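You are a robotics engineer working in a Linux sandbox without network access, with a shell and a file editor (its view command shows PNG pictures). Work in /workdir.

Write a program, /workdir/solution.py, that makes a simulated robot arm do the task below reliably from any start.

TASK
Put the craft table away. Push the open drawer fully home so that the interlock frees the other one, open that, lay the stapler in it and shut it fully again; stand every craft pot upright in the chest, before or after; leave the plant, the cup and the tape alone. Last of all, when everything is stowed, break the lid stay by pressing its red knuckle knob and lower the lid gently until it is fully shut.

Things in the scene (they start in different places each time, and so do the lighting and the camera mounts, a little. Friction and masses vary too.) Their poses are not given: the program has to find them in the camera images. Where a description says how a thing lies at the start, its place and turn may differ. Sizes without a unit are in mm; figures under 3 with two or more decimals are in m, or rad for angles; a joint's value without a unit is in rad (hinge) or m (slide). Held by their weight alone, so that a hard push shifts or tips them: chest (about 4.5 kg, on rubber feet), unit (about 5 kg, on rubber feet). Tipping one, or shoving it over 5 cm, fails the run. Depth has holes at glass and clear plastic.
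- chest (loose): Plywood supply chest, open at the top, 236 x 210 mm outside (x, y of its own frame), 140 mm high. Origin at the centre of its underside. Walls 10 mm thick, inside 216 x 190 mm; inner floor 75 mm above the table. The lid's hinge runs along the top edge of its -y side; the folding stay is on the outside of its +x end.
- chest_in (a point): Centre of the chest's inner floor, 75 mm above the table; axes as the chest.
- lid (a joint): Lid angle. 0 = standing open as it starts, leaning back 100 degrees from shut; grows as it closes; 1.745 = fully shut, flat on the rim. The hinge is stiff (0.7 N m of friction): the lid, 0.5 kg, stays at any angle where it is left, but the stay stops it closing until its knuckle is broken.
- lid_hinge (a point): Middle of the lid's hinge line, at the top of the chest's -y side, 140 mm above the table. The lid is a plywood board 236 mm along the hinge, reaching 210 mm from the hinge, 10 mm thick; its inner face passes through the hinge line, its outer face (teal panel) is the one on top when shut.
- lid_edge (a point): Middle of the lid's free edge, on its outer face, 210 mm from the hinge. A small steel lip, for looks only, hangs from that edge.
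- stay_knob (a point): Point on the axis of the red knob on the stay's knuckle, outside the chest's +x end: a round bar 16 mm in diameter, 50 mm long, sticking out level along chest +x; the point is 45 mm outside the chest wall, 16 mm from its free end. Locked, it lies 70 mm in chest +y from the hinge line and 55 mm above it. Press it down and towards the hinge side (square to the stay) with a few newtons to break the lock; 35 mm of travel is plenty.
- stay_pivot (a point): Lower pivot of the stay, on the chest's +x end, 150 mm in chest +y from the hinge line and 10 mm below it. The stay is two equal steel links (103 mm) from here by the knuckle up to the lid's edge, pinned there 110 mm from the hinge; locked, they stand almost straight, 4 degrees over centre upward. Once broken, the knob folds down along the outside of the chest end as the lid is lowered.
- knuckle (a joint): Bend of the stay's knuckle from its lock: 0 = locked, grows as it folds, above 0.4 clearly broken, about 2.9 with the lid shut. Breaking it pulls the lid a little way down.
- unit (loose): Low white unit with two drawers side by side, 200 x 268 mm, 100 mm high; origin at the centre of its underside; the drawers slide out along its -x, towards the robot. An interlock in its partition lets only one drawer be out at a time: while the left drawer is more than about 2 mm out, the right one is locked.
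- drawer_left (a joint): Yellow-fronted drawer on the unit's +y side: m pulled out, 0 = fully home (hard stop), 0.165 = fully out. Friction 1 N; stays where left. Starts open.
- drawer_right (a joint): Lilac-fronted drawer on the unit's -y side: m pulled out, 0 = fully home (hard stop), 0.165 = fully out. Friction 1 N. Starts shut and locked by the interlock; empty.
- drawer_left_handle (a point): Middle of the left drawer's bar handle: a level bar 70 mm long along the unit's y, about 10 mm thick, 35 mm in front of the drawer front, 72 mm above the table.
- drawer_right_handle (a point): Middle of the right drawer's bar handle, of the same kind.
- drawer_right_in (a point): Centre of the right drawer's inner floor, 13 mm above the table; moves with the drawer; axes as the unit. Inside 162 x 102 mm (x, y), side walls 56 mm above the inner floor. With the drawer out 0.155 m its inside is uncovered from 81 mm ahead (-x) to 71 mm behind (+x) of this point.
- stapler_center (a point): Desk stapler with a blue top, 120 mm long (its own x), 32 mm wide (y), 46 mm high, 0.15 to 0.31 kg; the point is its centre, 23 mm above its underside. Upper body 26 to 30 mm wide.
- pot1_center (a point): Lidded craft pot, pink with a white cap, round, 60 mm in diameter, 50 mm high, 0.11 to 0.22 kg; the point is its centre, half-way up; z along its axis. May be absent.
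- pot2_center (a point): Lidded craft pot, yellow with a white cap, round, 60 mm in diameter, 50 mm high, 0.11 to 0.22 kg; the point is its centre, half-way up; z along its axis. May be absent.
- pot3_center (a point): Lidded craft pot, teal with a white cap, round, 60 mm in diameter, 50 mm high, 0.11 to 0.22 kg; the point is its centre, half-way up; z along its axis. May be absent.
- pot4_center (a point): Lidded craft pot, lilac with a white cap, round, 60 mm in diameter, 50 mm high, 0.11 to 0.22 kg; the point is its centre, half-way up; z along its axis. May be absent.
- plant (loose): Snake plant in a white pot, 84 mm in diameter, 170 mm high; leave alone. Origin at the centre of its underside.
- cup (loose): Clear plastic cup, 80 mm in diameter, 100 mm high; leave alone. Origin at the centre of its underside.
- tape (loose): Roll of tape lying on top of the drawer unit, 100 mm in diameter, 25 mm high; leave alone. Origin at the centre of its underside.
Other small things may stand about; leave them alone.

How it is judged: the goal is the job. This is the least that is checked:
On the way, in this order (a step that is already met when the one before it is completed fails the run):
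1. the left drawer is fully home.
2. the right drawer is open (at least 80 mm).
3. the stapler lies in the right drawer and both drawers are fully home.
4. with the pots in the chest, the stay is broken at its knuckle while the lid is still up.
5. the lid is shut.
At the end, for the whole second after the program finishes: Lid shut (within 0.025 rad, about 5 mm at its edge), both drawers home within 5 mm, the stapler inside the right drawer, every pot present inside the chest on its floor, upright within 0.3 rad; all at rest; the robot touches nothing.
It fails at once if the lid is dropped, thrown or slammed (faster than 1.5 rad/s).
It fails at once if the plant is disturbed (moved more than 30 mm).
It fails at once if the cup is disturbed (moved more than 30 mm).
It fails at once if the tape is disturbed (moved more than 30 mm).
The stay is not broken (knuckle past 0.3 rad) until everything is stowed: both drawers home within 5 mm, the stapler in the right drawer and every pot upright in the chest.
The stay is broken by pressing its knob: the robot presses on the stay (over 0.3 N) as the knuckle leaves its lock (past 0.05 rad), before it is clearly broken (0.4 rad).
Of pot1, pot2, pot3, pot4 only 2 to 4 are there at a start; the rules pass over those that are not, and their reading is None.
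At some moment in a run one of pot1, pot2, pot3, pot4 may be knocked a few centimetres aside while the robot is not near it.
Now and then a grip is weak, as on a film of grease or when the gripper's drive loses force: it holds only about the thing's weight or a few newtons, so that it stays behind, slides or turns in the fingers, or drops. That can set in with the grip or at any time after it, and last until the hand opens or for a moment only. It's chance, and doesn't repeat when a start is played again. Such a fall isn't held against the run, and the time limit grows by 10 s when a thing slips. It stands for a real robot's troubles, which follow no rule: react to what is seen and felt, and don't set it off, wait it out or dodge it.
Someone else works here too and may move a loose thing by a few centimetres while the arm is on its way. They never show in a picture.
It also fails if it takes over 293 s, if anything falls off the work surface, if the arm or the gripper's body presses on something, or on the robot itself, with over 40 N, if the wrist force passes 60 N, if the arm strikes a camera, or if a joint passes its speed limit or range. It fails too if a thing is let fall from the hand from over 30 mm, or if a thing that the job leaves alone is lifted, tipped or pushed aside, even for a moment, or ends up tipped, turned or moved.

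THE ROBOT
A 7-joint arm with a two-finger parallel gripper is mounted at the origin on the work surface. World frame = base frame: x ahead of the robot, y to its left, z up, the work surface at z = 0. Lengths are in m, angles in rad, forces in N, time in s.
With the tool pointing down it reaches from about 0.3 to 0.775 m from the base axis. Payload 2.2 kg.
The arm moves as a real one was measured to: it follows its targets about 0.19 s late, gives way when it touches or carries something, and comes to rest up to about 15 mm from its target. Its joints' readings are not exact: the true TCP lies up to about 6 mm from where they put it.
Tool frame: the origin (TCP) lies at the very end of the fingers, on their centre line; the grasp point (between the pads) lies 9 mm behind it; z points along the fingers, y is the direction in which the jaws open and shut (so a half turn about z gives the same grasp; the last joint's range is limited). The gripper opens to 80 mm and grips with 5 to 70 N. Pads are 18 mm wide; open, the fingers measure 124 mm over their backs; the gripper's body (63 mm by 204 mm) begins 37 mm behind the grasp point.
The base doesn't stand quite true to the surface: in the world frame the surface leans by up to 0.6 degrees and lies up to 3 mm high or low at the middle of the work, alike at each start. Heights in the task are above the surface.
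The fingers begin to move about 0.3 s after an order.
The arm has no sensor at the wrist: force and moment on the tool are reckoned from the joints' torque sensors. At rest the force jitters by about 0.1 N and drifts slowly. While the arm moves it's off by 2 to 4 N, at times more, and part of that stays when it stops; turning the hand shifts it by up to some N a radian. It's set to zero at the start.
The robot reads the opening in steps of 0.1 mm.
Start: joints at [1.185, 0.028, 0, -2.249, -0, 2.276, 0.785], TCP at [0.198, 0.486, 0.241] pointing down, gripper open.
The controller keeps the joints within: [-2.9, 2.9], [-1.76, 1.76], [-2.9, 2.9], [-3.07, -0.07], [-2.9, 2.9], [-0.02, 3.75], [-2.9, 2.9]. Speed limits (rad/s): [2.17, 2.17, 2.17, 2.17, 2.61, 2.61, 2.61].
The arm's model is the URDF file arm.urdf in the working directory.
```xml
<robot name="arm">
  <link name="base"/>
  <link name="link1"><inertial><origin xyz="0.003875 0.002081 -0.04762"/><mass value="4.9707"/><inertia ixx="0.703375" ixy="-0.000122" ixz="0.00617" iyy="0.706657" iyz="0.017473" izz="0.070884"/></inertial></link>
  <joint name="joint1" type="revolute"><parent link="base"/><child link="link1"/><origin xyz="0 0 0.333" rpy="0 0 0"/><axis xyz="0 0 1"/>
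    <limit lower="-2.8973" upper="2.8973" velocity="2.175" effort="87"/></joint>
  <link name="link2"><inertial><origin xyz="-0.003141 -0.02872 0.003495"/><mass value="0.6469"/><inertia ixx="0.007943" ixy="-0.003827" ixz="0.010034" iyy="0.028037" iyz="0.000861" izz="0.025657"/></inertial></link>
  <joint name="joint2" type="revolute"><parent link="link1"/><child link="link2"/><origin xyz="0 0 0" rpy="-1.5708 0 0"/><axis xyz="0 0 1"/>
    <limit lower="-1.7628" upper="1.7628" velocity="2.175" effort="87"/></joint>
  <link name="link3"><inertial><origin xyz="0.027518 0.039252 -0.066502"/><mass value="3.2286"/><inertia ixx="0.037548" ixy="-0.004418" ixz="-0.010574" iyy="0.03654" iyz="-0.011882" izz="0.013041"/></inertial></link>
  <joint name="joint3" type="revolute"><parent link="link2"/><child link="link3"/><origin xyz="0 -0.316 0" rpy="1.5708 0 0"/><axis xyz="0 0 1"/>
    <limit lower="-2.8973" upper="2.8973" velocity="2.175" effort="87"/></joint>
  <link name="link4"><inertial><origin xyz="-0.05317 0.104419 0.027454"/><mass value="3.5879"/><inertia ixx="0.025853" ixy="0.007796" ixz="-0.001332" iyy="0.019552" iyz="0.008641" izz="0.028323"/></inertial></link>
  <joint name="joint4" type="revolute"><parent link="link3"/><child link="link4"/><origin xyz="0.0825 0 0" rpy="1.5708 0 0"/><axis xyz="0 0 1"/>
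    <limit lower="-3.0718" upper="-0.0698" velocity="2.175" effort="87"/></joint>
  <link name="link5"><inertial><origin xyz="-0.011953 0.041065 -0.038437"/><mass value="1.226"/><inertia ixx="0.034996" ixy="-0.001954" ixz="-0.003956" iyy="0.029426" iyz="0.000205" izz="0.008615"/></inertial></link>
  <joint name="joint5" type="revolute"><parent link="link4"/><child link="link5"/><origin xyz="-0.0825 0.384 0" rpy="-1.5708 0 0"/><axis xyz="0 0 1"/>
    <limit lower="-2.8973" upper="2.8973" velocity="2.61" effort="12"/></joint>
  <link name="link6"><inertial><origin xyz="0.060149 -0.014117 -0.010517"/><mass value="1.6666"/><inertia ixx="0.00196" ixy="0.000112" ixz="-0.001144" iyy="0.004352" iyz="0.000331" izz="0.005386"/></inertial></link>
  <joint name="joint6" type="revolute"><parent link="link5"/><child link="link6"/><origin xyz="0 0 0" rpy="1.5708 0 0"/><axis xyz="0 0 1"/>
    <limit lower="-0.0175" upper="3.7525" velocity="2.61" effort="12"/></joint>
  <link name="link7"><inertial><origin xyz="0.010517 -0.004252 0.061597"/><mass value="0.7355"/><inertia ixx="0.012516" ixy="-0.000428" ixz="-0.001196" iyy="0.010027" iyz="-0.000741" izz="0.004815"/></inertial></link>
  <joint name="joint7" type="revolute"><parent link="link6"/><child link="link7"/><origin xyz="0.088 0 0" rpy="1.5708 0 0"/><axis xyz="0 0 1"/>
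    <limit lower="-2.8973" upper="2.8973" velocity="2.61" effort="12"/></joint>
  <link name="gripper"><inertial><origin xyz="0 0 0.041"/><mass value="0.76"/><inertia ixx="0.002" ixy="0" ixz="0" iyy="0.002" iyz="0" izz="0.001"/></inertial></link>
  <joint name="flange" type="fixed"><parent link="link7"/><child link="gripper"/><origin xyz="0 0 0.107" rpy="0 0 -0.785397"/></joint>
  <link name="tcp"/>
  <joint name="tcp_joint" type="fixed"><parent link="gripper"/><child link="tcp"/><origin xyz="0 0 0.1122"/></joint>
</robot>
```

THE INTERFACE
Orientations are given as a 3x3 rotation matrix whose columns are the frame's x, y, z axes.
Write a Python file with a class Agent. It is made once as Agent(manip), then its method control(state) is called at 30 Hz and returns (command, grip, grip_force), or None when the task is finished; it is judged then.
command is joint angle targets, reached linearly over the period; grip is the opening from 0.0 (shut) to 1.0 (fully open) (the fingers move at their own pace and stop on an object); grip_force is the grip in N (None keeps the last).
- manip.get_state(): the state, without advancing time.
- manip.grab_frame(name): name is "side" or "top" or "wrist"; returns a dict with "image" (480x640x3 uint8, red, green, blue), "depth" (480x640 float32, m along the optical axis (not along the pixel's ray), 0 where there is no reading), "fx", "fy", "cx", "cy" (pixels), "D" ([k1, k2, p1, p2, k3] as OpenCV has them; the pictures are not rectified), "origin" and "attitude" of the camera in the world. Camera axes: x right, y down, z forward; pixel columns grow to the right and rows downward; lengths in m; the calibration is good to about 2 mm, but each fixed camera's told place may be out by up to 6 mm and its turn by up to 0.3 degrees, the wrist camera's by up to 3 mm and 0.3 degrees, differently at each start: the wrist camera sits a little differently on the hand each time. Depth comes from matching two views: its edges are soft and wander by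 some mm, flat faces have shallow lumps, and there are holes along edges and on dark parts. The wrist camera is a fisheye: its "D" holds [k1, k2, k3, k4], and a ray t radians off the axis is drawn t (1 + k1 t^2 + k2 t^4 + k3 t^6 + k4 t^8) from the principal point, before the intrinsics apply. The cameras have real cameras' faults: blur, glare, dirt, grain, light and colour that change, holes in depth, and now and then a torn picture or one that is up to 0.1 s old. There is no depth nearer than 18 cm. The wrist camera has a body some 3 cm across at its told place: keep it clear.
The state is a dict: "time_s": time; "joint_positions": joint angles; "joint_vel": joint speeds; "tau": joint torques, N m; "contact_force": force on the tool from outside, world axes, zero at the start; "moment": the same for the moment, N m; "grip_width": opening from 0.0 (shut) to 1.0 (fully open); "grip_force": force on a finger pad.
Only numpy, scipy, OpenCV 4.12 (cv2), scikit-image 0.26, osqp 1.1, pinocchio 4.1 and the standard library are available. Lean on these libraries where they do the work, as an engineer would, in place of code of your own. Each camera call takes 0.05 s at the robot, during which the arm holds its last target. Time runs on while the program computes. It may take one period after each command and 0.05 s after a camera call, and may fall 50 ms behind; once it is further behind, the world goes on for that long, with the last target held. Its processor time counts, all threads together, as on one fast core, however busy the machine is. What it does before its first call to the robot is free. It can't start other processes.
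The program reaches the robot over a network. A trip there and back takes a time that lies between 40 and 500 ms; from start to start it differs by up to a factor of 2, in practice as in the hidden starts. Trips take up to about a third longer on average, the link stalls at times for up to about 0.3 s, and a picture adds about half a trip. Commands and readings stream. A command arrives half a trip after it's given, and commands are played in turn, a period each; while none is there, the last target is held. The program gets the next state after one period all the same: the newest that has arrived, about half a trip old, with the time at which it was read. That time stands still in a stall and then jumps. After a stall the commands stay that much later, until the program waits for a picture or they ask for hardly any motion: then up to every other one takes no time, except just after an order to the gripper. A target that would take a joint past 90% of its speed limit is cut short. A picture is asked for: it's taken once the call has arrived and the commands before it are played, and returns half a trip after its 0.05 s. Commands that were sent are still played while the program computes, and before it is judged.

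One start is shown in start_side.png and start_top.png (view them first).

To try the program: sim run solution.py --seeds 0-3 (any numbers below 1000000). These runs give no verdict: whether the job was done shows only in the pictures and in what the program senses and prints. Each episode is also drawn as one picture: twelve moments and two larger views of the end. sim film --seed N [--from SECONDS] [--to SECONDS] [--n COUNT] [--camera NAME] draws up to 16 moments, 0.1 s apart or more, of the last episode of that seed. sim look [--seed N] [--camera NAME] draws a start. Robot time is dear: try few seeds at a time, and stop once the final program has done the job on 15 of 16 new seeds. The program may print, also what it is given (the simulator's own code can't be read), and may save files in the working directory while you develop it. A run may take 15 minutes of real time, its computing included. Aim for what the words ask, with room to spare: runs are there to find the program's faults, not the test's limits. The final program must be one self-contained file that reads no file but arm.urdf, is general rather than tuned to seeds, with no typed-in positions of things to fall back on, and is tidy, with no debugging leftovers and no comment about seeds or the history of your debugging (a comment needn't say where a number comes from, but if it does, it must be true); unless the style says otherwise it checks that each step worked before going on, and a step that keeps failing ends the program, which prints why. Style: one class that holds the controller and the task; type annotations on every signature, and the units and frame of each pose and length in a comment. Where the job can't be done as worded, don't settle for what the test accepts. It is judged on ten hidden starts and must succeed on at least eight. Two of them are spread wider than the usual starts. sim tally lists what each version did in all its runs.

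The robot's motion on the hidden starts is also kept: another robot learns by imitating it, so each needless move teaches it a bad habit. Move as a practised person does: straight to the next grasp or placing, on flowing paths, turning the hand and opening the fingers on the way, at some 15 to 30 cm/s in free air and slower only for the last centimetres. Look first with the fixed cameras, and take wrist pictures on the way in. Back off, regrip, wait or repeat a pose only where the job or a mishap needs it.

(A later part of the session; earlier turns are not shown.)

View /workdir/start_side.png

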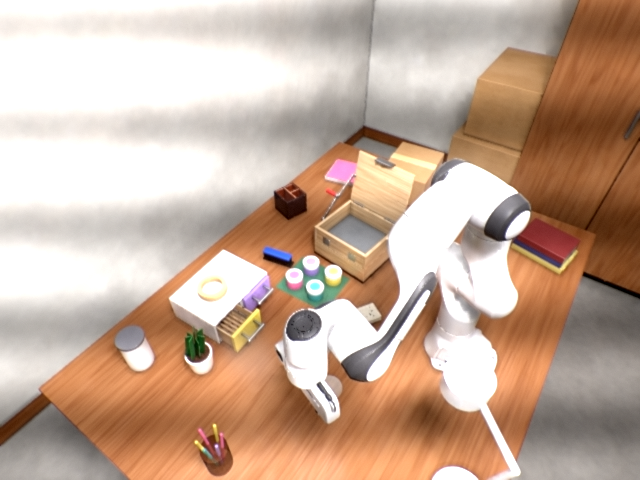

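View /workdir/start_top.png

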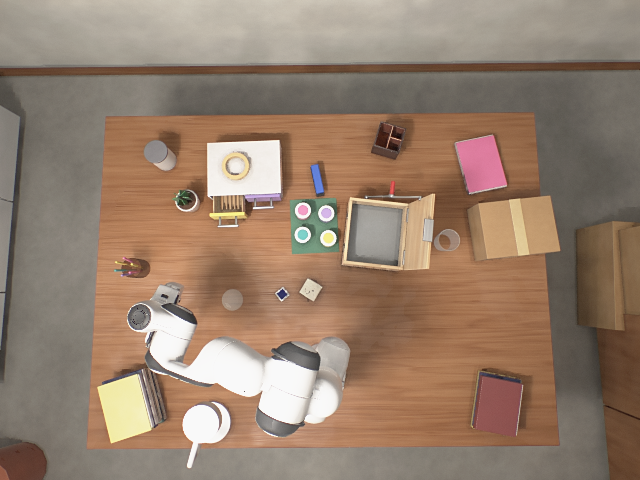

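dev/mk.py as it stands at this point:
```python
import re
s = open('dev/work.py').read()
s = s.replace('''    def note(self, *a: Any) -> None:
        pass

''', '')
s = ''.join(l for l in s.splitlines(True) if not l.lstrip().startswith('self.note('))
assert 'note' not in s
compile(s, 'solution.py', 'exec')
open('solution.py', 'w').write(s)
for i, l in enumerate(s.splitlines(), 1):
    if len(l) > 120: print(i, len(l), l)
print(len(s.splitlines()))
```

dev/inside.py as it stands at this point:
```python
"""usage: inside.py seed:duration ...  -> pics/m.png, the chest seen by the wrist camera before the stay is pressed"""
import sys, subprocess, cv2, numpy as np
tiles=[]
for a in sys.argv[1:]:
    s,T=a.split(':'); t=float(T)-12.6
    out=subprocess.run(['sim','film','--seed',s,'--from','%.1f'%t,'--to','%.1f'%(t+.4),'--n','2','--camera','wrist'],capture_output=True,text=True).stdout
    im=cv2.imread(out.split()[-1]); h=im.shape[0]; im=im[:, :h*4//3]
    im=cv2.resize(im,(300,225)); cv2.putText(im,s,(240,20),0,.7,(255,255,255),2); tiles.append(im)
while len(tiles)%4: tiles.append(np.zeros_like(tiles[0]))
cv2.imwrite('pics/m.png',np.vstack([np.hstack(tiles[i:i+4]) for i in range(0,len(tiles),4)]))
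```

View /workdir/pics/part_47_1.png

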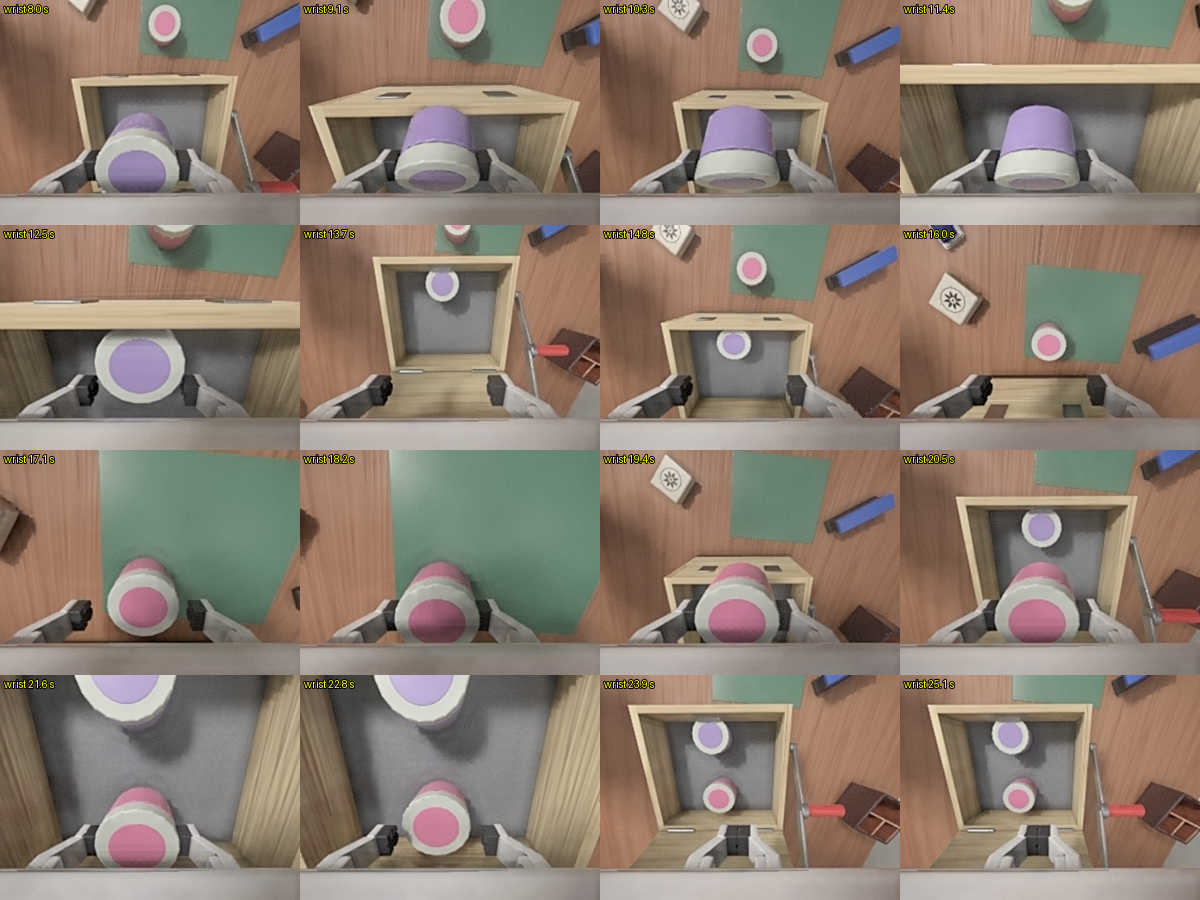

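```bash
cd /workdir && python3 dev/mk.py && cat > dev/batch.sh <<'EOF'
#!/bin/bash
cd /workdir; md5sum solution.py; sim run solution.py --seeds $1 | tee /tmp/out.txt
python3 dev/inside.py $(sed -n 's/^seed \([0-9]*\): ran (\([0-9.]*\) s.*/\1:\2/p' /tmp/out.txt)
python3 - <<'PY'
import re,cv2,numpy as np
fs=re.findall(r'picture: (\S+)',open('/tmp/out.txt').read()); ins=cv2.imread('pics/m.png'); rows=[]
for i,f in enumerate(fs):
    im=cv2.imread(f); t=lambda r,c: im[r*225:r*225+225,c*300:c*300+300]
    top=np.hstack([t(0,0),t(0,3),t(1,0),t(2,3)])
    end=np.hstack([ins[:225,i*300:i*300+300],cv2.resize(im[675:,:600],(300,225)),im[800:1025,600:1200]])
    rows+=[top,end]
cv2.imwrite('pics/b1.png',np.vstack(rows[:4])); cv2.imwrite('pics/b2.png',np.vstack(rows[4:]))
PY
EOF
chmod +x dev/batch.sh; dev/batch.sh 600-603
```

View /workdir/pics/b1.png

View /workdir/pics/b2.png

```text
1245
35e1ba7aa6df35ea4e503e29aeacb48d  solution.py
seed 600: ran (60.36 s, 1.07 s of it while the program computed)
  peaks (forces smoothed over 0.04 s; joint_speed as a share of its limit): {'wrist_N': 15.78, 'joint_speed': 0.68}; upsets: ['pot4 knocked at 13.3 s']
  printed:
    The table is put away.
seed 601: ran (58.58 s, 1.17 s of it while the program computed)
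  peaks (forces smoothed over 0.04 s; joint_speed as a share of its limit): {'wrist_N': 14.43, 'joint_speed': 0.62}; upsets: ['pot1 knocked at 45.8 s']
  printed:
    The table is put away.
seed 602: ran (56.64 s, 0.92 s of it while the program computed)
  peaks (forces smoothed over 0.04 s; joint_speed as a share of its limit): {'wrist_N': 11.71, 'joint_speed': 0.67}
  printed:
    The table is put away.
seed 603: ran (65.18 s, 0.99 s of it while the program computed)
  peaks (forces smoothed over 0.04 s; joint_speed as a share of its limit): {'wrist_N': 13.37, 'joint_speed': 0.68}
  printed:
    40.7 s, stowing a pot: it slipped from the fingers
    The table is put away.
seed 600 drawn, picture: /workdir/pics/film_126_600.png
seed 601 drawn, picture: /workdir/pics/film_126_601.png
seed 602 drawn, picture: /workdir/pics/film_126_602.png
seed 603 drawn, picture: /workdir/pics/film_126_603.png
4 run
```

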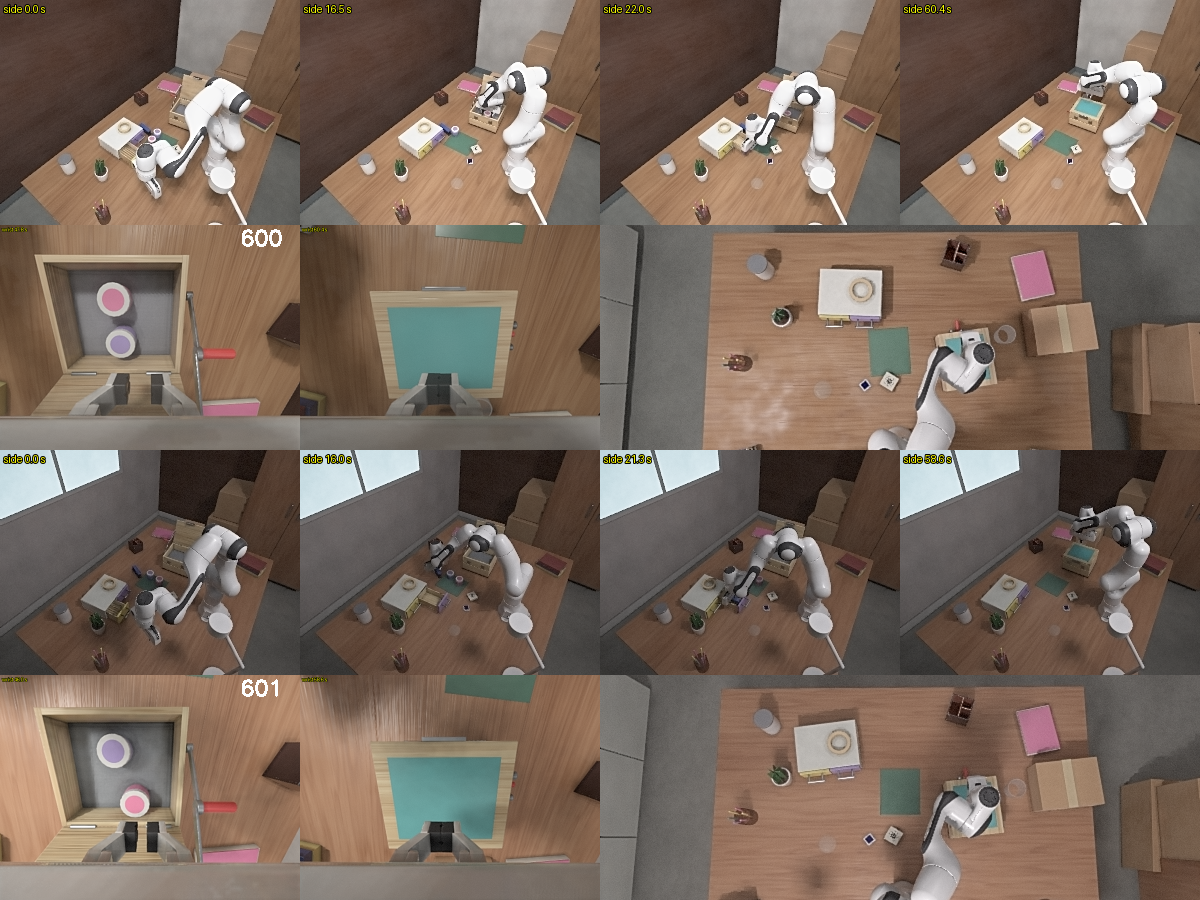

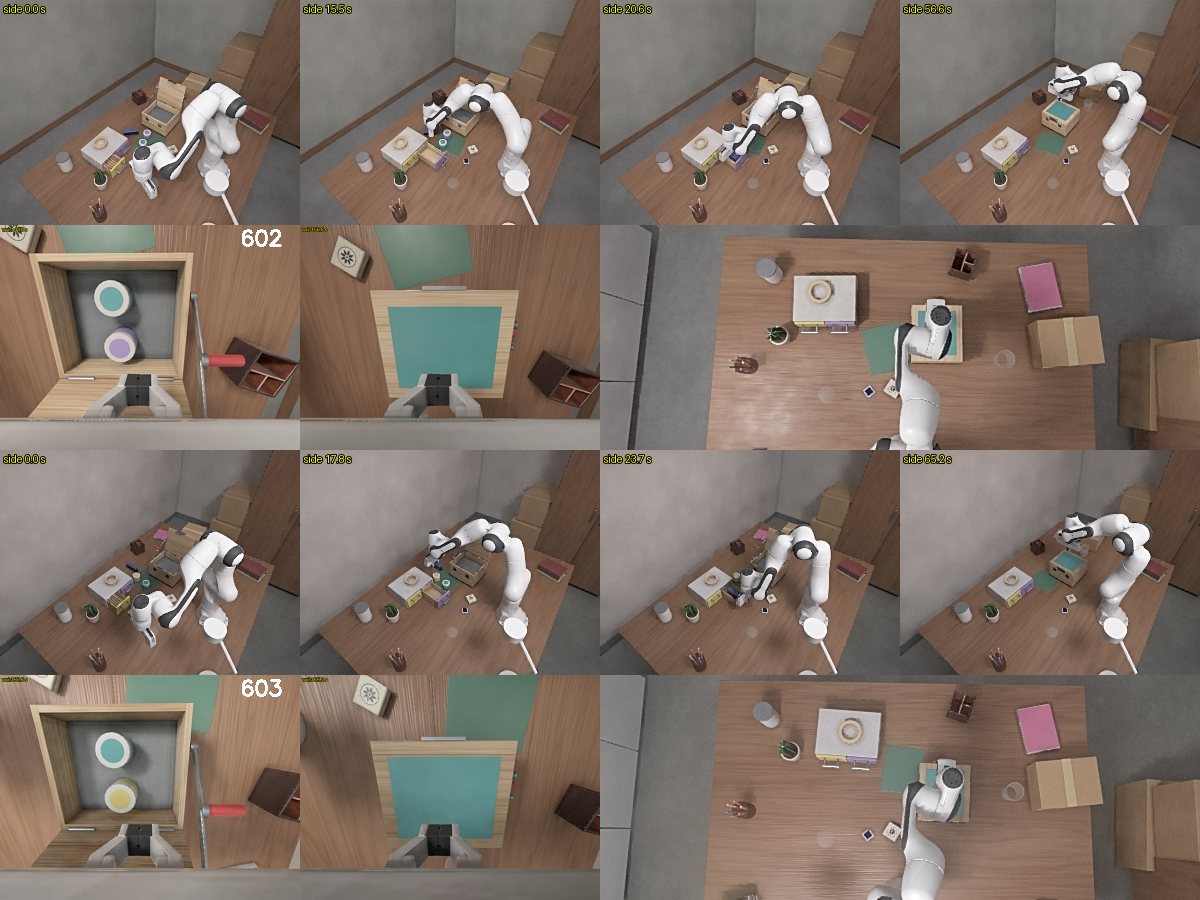

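```bash
cd /workdir && dev/batch.sh 604-607
```

View /workdir/pics/b1.png

View /workdir/pics/b2.png

```text
35e1ba7aa6df35ea4e503e29aeacb48d  solution.py
seed 604: ran (58.86 s, 0.91 s of it while the program computed)
  peaks (forces smoothed over 0.04 s; joint_speed as a share of its limit): {'wrist_N': 15.63, 'joint_speed': 0.63}; upsets: ['chest was moved 19 mm at 33.8 s', 'pot1 knocked at 39.3 s']
  printed:
    The table is put away.
seed 605: ran (65.55 s, 0.8 s of it while the program computed)
  peaks (forces smoothed over 0.04 s; joint_speed as a share of its limit): {'wrist_N': 12.66, 'joint_speed': 0.65}
  printed:
    The table is put away.
seed 606: ran (69.04 s, 0.72 s of it while the program computed)
  peaks (forces smoothed over 0.04 s; joint_speed as a share of its limit): {'wrist_N': 11.3, 'joint_speed': 0.65}; upsets: ['chest was moved 31 mm at 13.9 s', 'pot2 knocked at 50.2 s']
  printed:
    The table is put away.
seed 607: ran (56.78 s, 0.62 s of it while the program computed)
  peaks (forces smoothed over 0.04 s; joint_speed as a share of its limit): {'wrist_N': 11.57, 'joint_speed': 0.64}; upsets: ['chest was moved 21 mm at 31.8 s']
  printed:
    The table is put away.
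seed 604 drawn, picture: /workdir/pics/film_130_604.png
seed 605 drawn, picture: /workdir/pics/film_130_605.png
seed 606 drawn, picture: /workdir/pics/film_130_606.png
seed 607 drawn, picture: /workdir/pics/film_130_607.png
4 run
```

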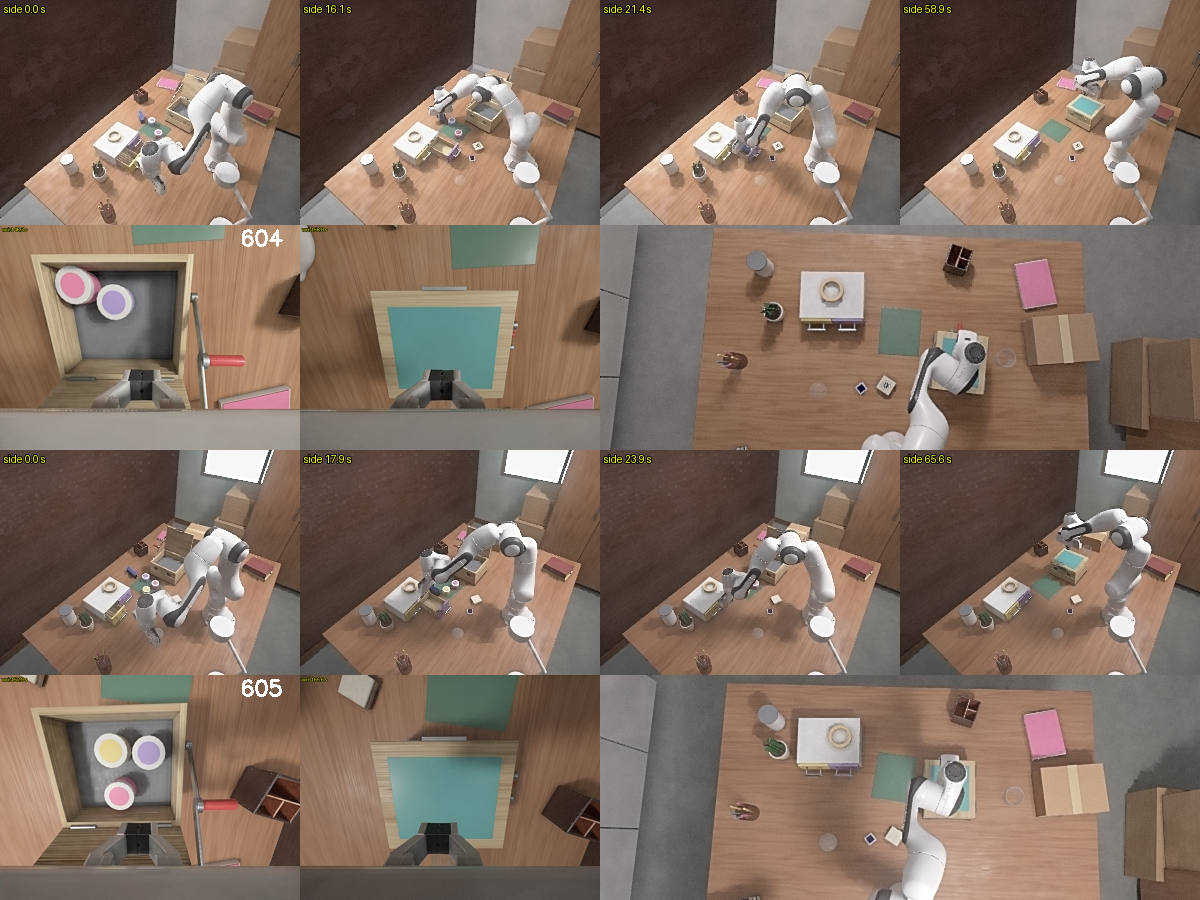

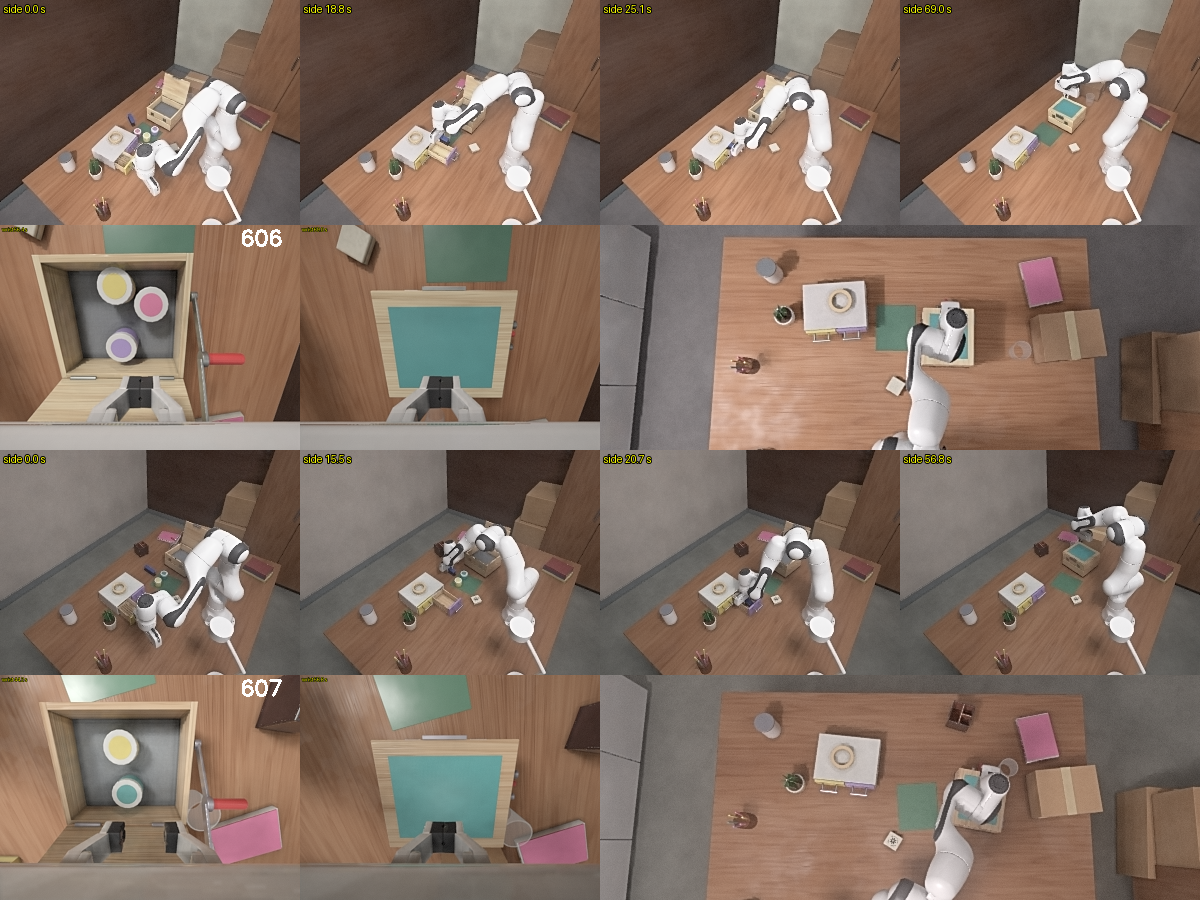

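```bash
cd /workdir && f=$(sim film --seed 607 --from 0 --to 56.7 --n 4 --camera top | awk '{print $NF}'); python3 -c "
import cv2,numpy as np
im=cv2.imread('$f'); print(im.shape); cv2.imwrite('pics/m2.png',im)"; dev/batch.sh 608-611
```

View /workdir/pics/m2.png

View /workdir/pics/b1.png

View /workdir/pics/b2.png

```text
(900, 1200, 3)
35e1ba7aa6df35ea4e503e29aeacb48d  solution.py
seed 608: ran (74.19 s, 0.7 s of it while the program computed)
  peaks (forces smoothed over 0.04 s; joint_speed as a share of its limit): {'wrist_N': 13.78, 'joint_speed': 0.67}; upsets: ['chest was moved 16 mm at 30.4 s']
  printed:
    The table is put away.
seed 609: ran (83.98 s, 0.86 s of it while the program computed)
  peaks (forces smoothed over 0.04 s; joint_speed as a share of its limit): {'wrist_N': 13.58, 'joint_speed': 0.64}; upsets: ['pot1 knocked at 26.0 s', 'chest was moved 28 mm at 33.0 s']
  printed:
    41.0 s, stowing a pot: it slipped from the fingers
    The table is put away.
seed 610: ran (61.28 s, 0.54 s of it while the program computed)
  peaks (forces smoothed over 0.04 s; joint_speed as a share of its limit): {'wrist_N': 15.59, 'joint_speed': 0.64}
  printed:
    The table is put away.
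seed 611: ran (77.81 s, 0.93 s of it while the program computed)
  peaks (forces smoothed over 0.04 s; joint_speed as a share of its limit): {'wrist_N': 11.96, 'joint_speed': 0.67}; upsets: ['pot4 knocked at 32.0 s']
  printed:
    The table is put away.
seed 608 drawn, picture: /workdir/pics/film_134_608.png
seed 609 drawn, picture: /workdir/pics/film_134_609.png
seed 610 drawn, picture: /workdir/pics/film_134_610.png
seed 611 drawn, picture: /workdir/pics/film_134_611.png
4 run
```

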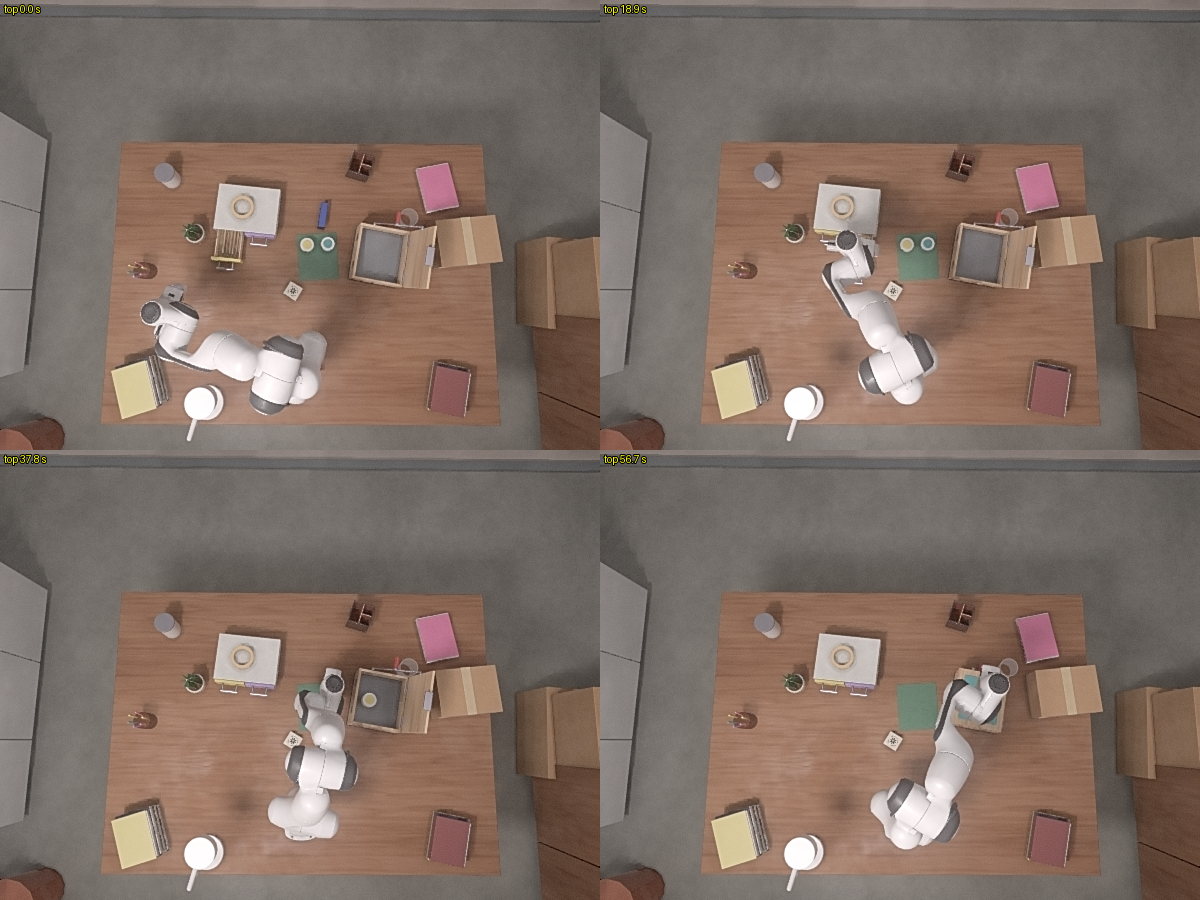

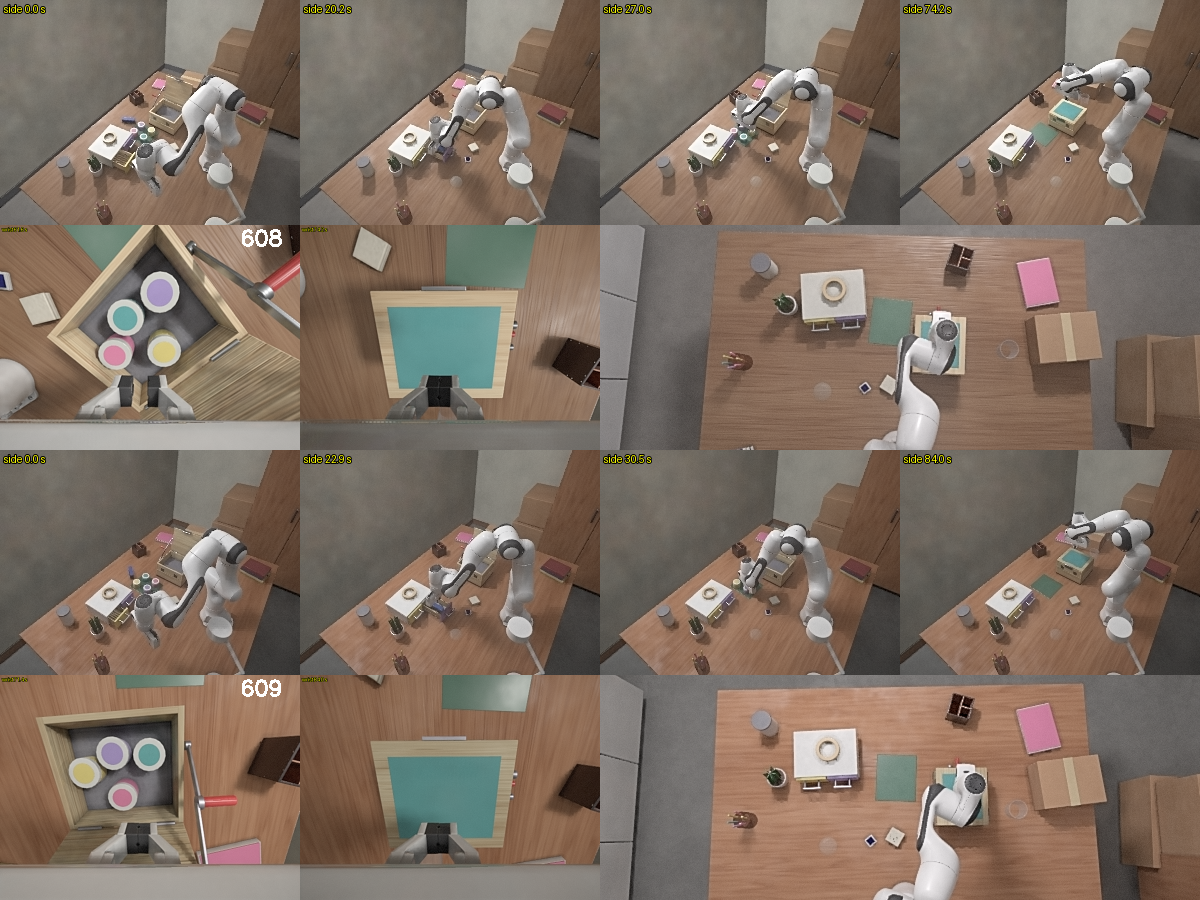

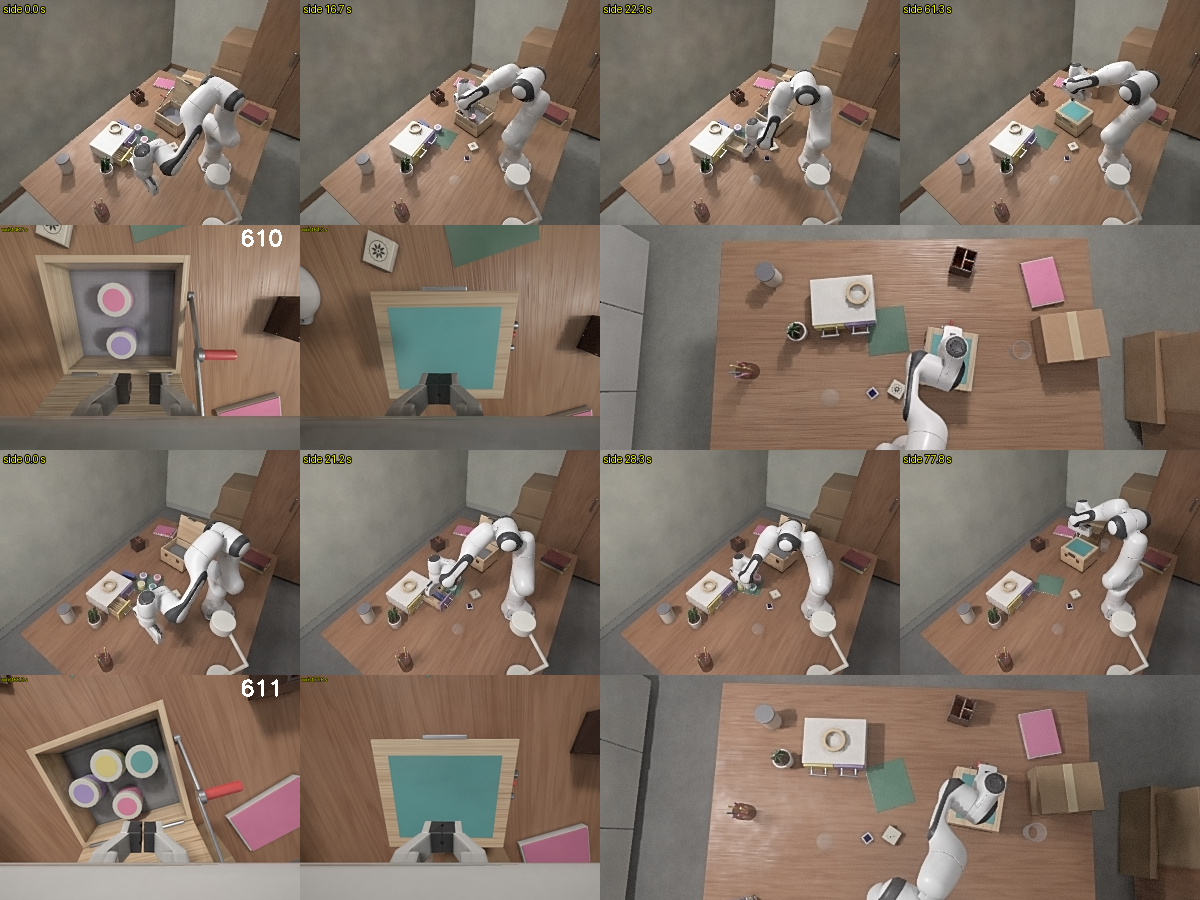

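```bash
cd /workdir && dev/batch.sh 612-615
```

View /workdir/pics/b1.png

View /workdir/pics/b2.png

```text
35e1ba7aa6df35ea4e503e29aeacb48d  solution.py
seed 612: ran (62.98 s, 0.9 s of it while the program computed)
  peaks (forces smoothed over 0.04 s; joint_speed as a share of its limit): {'wrist_N': 15.93, 'joint_speed': 0.62}; upsets: ['pot4 knocked at 8.4 s']
  printed:
    30.3 s, stowing a pot: it slipped from the fingers
    The table is put away.
seed 613: ran (64.03 s, 0.85 s of it while the program computed)
  peaks (forces smoothed over 0.04 s; joint_speed as a share of its limit): {'wrist_N': 14.29, 'joint_speed': 0.51}
  printed:
    31.4 s, stowing a pot: it slipped from the fingers
    The table is put away.
seed 614: ran (70.48 s, 0.88 s of it while the program computed)
  peaks (forces smoothed over 0.04 s; joint_speed as a share of its limit): {'wrist_N': 14.04, 'joint_speed': 0.64}; upsets: ['pot1 knocked at 44.0 s']
  printed:
    41.7 s, stowing a pot: it slipped from the fingers
    48.0 s, stowing a pot: the grasp missed
    The table is put away.
seed 615: ran (57.24 s, 0.62 s of it while the program computed)
  peaks (forces smoothed over 0.04 s; joint_speed as a share of its limit): {'wrist_N': 15.61, 'joint_speed': 0.6}; upsets: ['chest was moved 25 mm at 26.6 s', 'pot4 knocked at 52.7 s']
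  printed:
    The table is put away.
seed 612 drawn, picture: /workdir/pics/film_138_612.png
seed 613 drawn, picture: /workdir/pics/film_138_613.png
seed 614 drawn, picture: /workdir/pics/film_138_614.png
seed 615 drawn, picture: /workdir/pics/film_138_615.png
4 run
```

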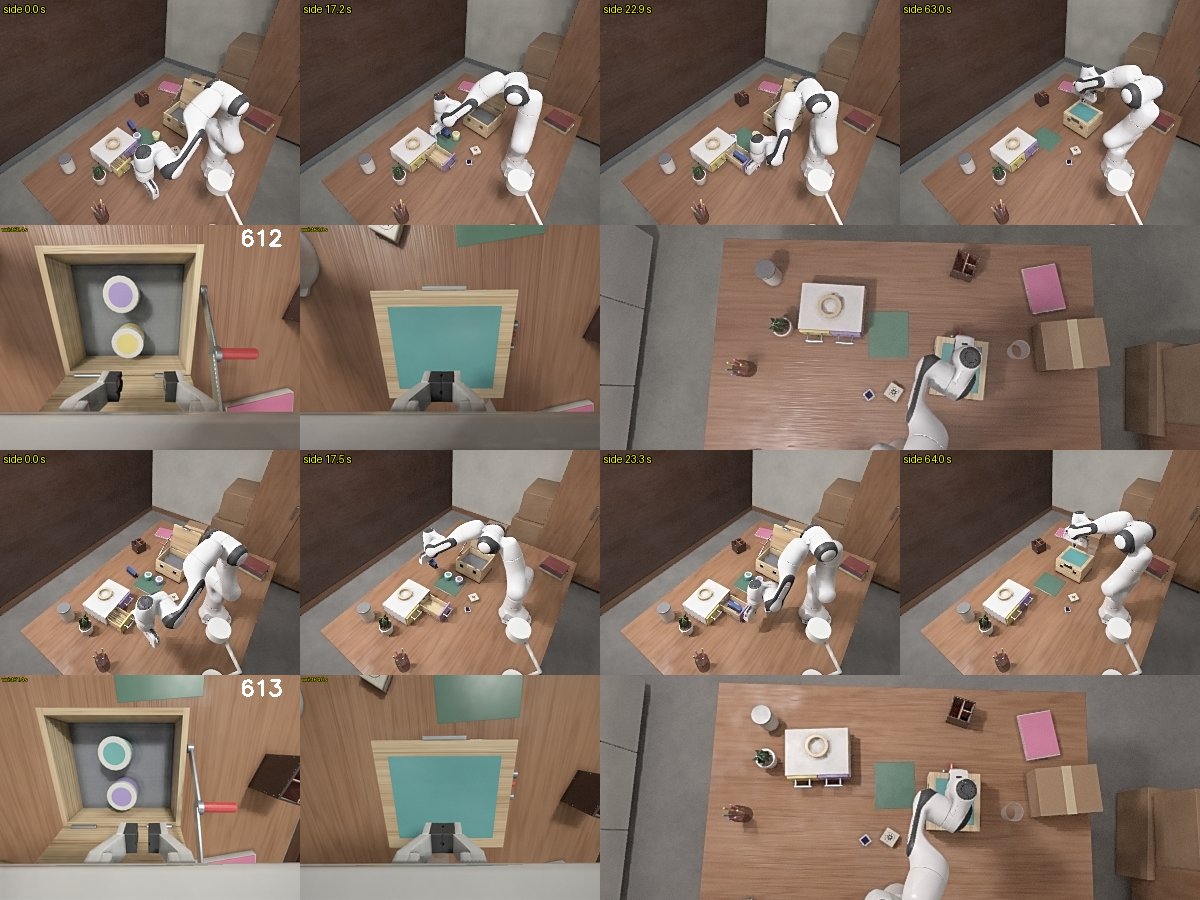

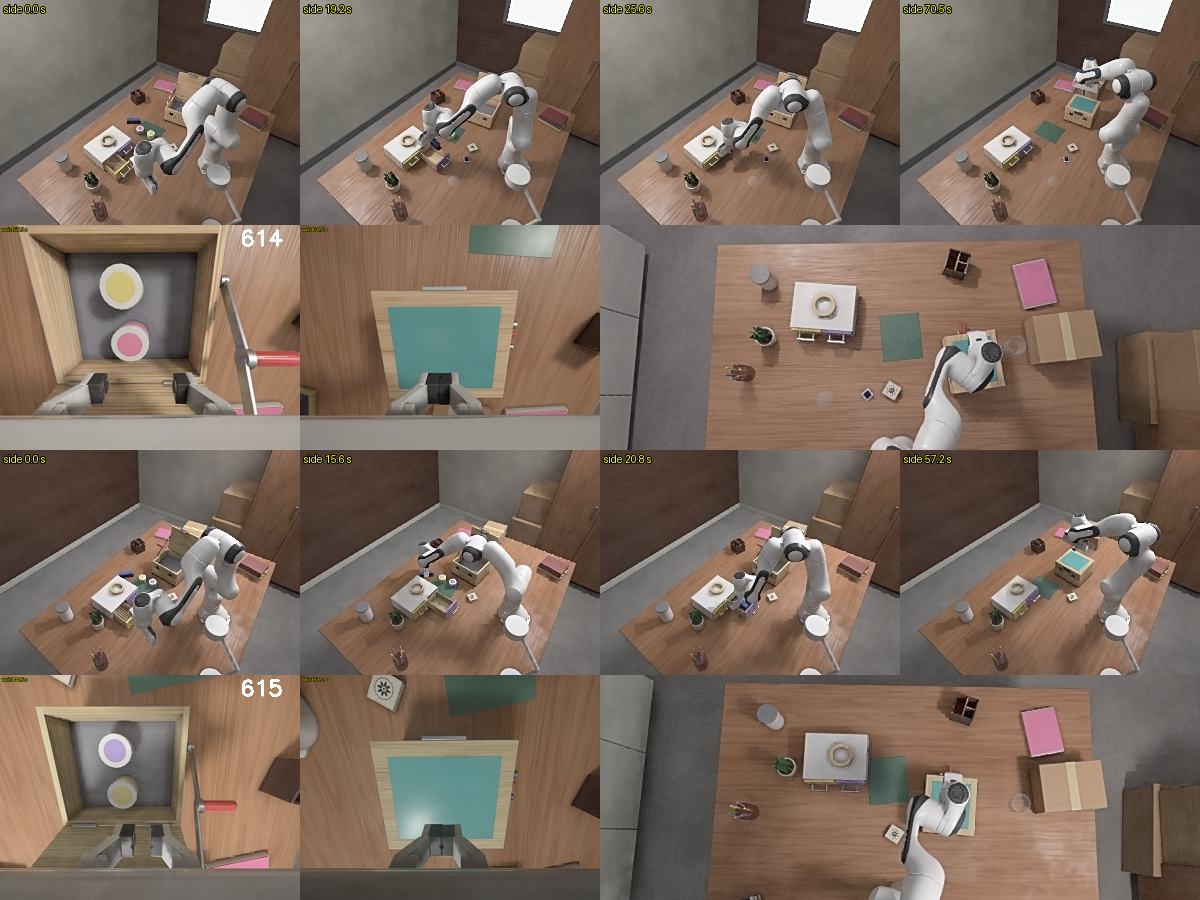

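```bash
cd /workdir && f=$(sim film --seed 615 --from 52.4 --to 54.2 --n 4 --camera side | awk '{print $NF}'); g=$(sim film --seed 614 --from 41 --to 51 --n 8 --camera wrist | awk '{print $NF}'); python3 -c "
import cv2,numpy as np
im=cv2.imread('$f'); t=[cv2.resize(im[r*450+180:r*450+292,c*600+270:c*600+420],(300,225),interpolation=cv2.INTER_CUBIC) for r in (0,1) for c in (0,1)]
g=cv2.imread('$g'); g=cv2.resize(g,(1200,g.shape[0]*1200//g.shape[1]))
cv2.imwrite('pics/m.png',np.vstack([np.hstack(t),g]))"; sim tally | tail -30; md5sum solution.py; grep -n "open(\|urdf\|print(" solution.py
```

View /workdir/pics/m.png

```text
versions 1-7: 31 runs
version 8, dev/drop2.py: 4 runs, on seeds 6-9; peak wrist force 11 N, highest fall 126 mm, largest shift of a thing to be left alone 0 mm
version 9, dev/dbg.py: 12 runs, on seeds 0-1,105,205,207,307,424-425,506; peak wrist force 15 N, highest fall 0 mm, largest shift of a thing to be left alone 0 mm
version 10, solution.py: 8 runs, on seeds 100-107; peak wrist force 16 N, highest fall 0 mm, largest shift of a thing to be left alone 0 mm
version 11, dev/shift.py: 3 runs, on seeds 1,3,105; peak wrist force 15 N, highest fall 1 mm, largest shift of a thing to be left alone 0 mm
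version 12, solution.py: 8 runs, on seeds 200-207; peak wrist force 14 N, highest fall 0 mm, largest shift of a thing to be left alone 0 mm
version 13, solution.py: 8 runs, on seeds 300-307; peak wrist force 16 N, highest fall 0 mm, largest shift of a thing to be left alone 0 mm
version 14, dev/sv.py: 32 runs, on seeds 400-431; peak wrist force 0 N, highest fall 0 mm, largest shift of a thing to be left alone 0 mm
version 15, dev/who.py: 2 runs, on seeds 424-425; peak wrist force 0 N, highest fall 0 mm, largest shift of a thing to be left alone 0 mm
version 16, solution.py: 12 runs, on seeds 500-511; peak wrist force 17 N, highest fall 1 mm, largest shift of a thing to be left alone 0 mm
version 17, dev/shift.py: 1 runs, on seeds 1; peak wrist force 15 N, highest fall 1 mm, largest shift of a thing to be left alone 0 mm
version 18, dev/shift.py: 1 runs, on seeds 1; peak wrist force 17 N, highest fall 2 mm, largest shift of a thing to be left alone 0 mm
version 19, solution.py as it stands: 16 runs, on seeds 600-615; peak wrist force 16 N, highest fall 0 mm, largest shift of a thing to be left alone 0 mm
35e1ba7aa6df35ea4e503e29aeacb48d  solution.py
412:        self.model = pin.buildModelFromUrdf("arm.urdf")
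459:            print(f"Giving up: {error}")
830:        print("The table is put away.")
839:                print(f"{self.state['time_s']:.1f} s, {name}: {error}")
```

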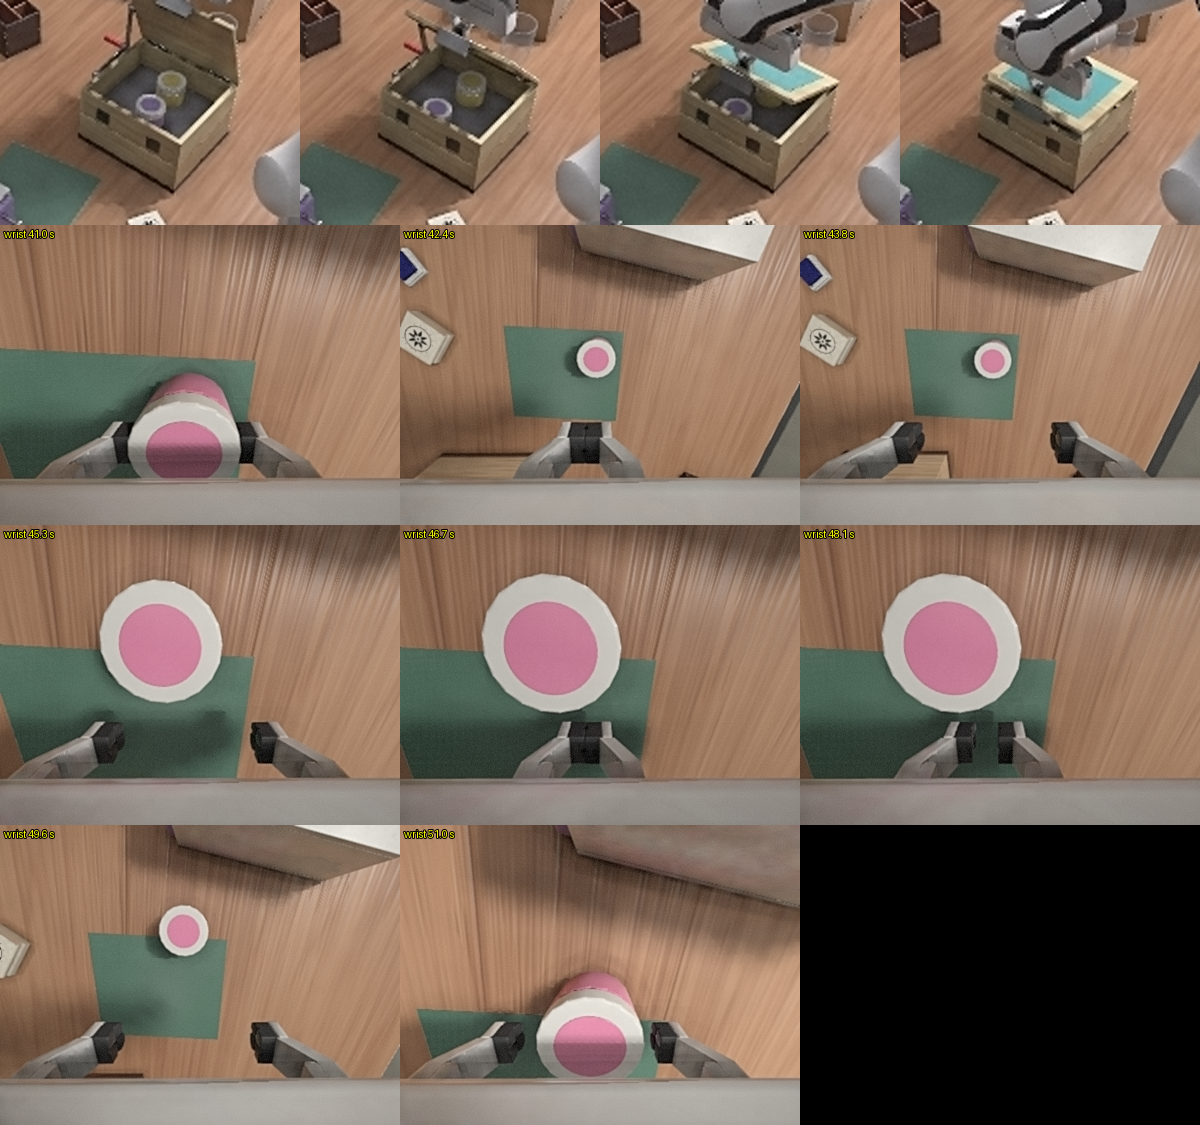

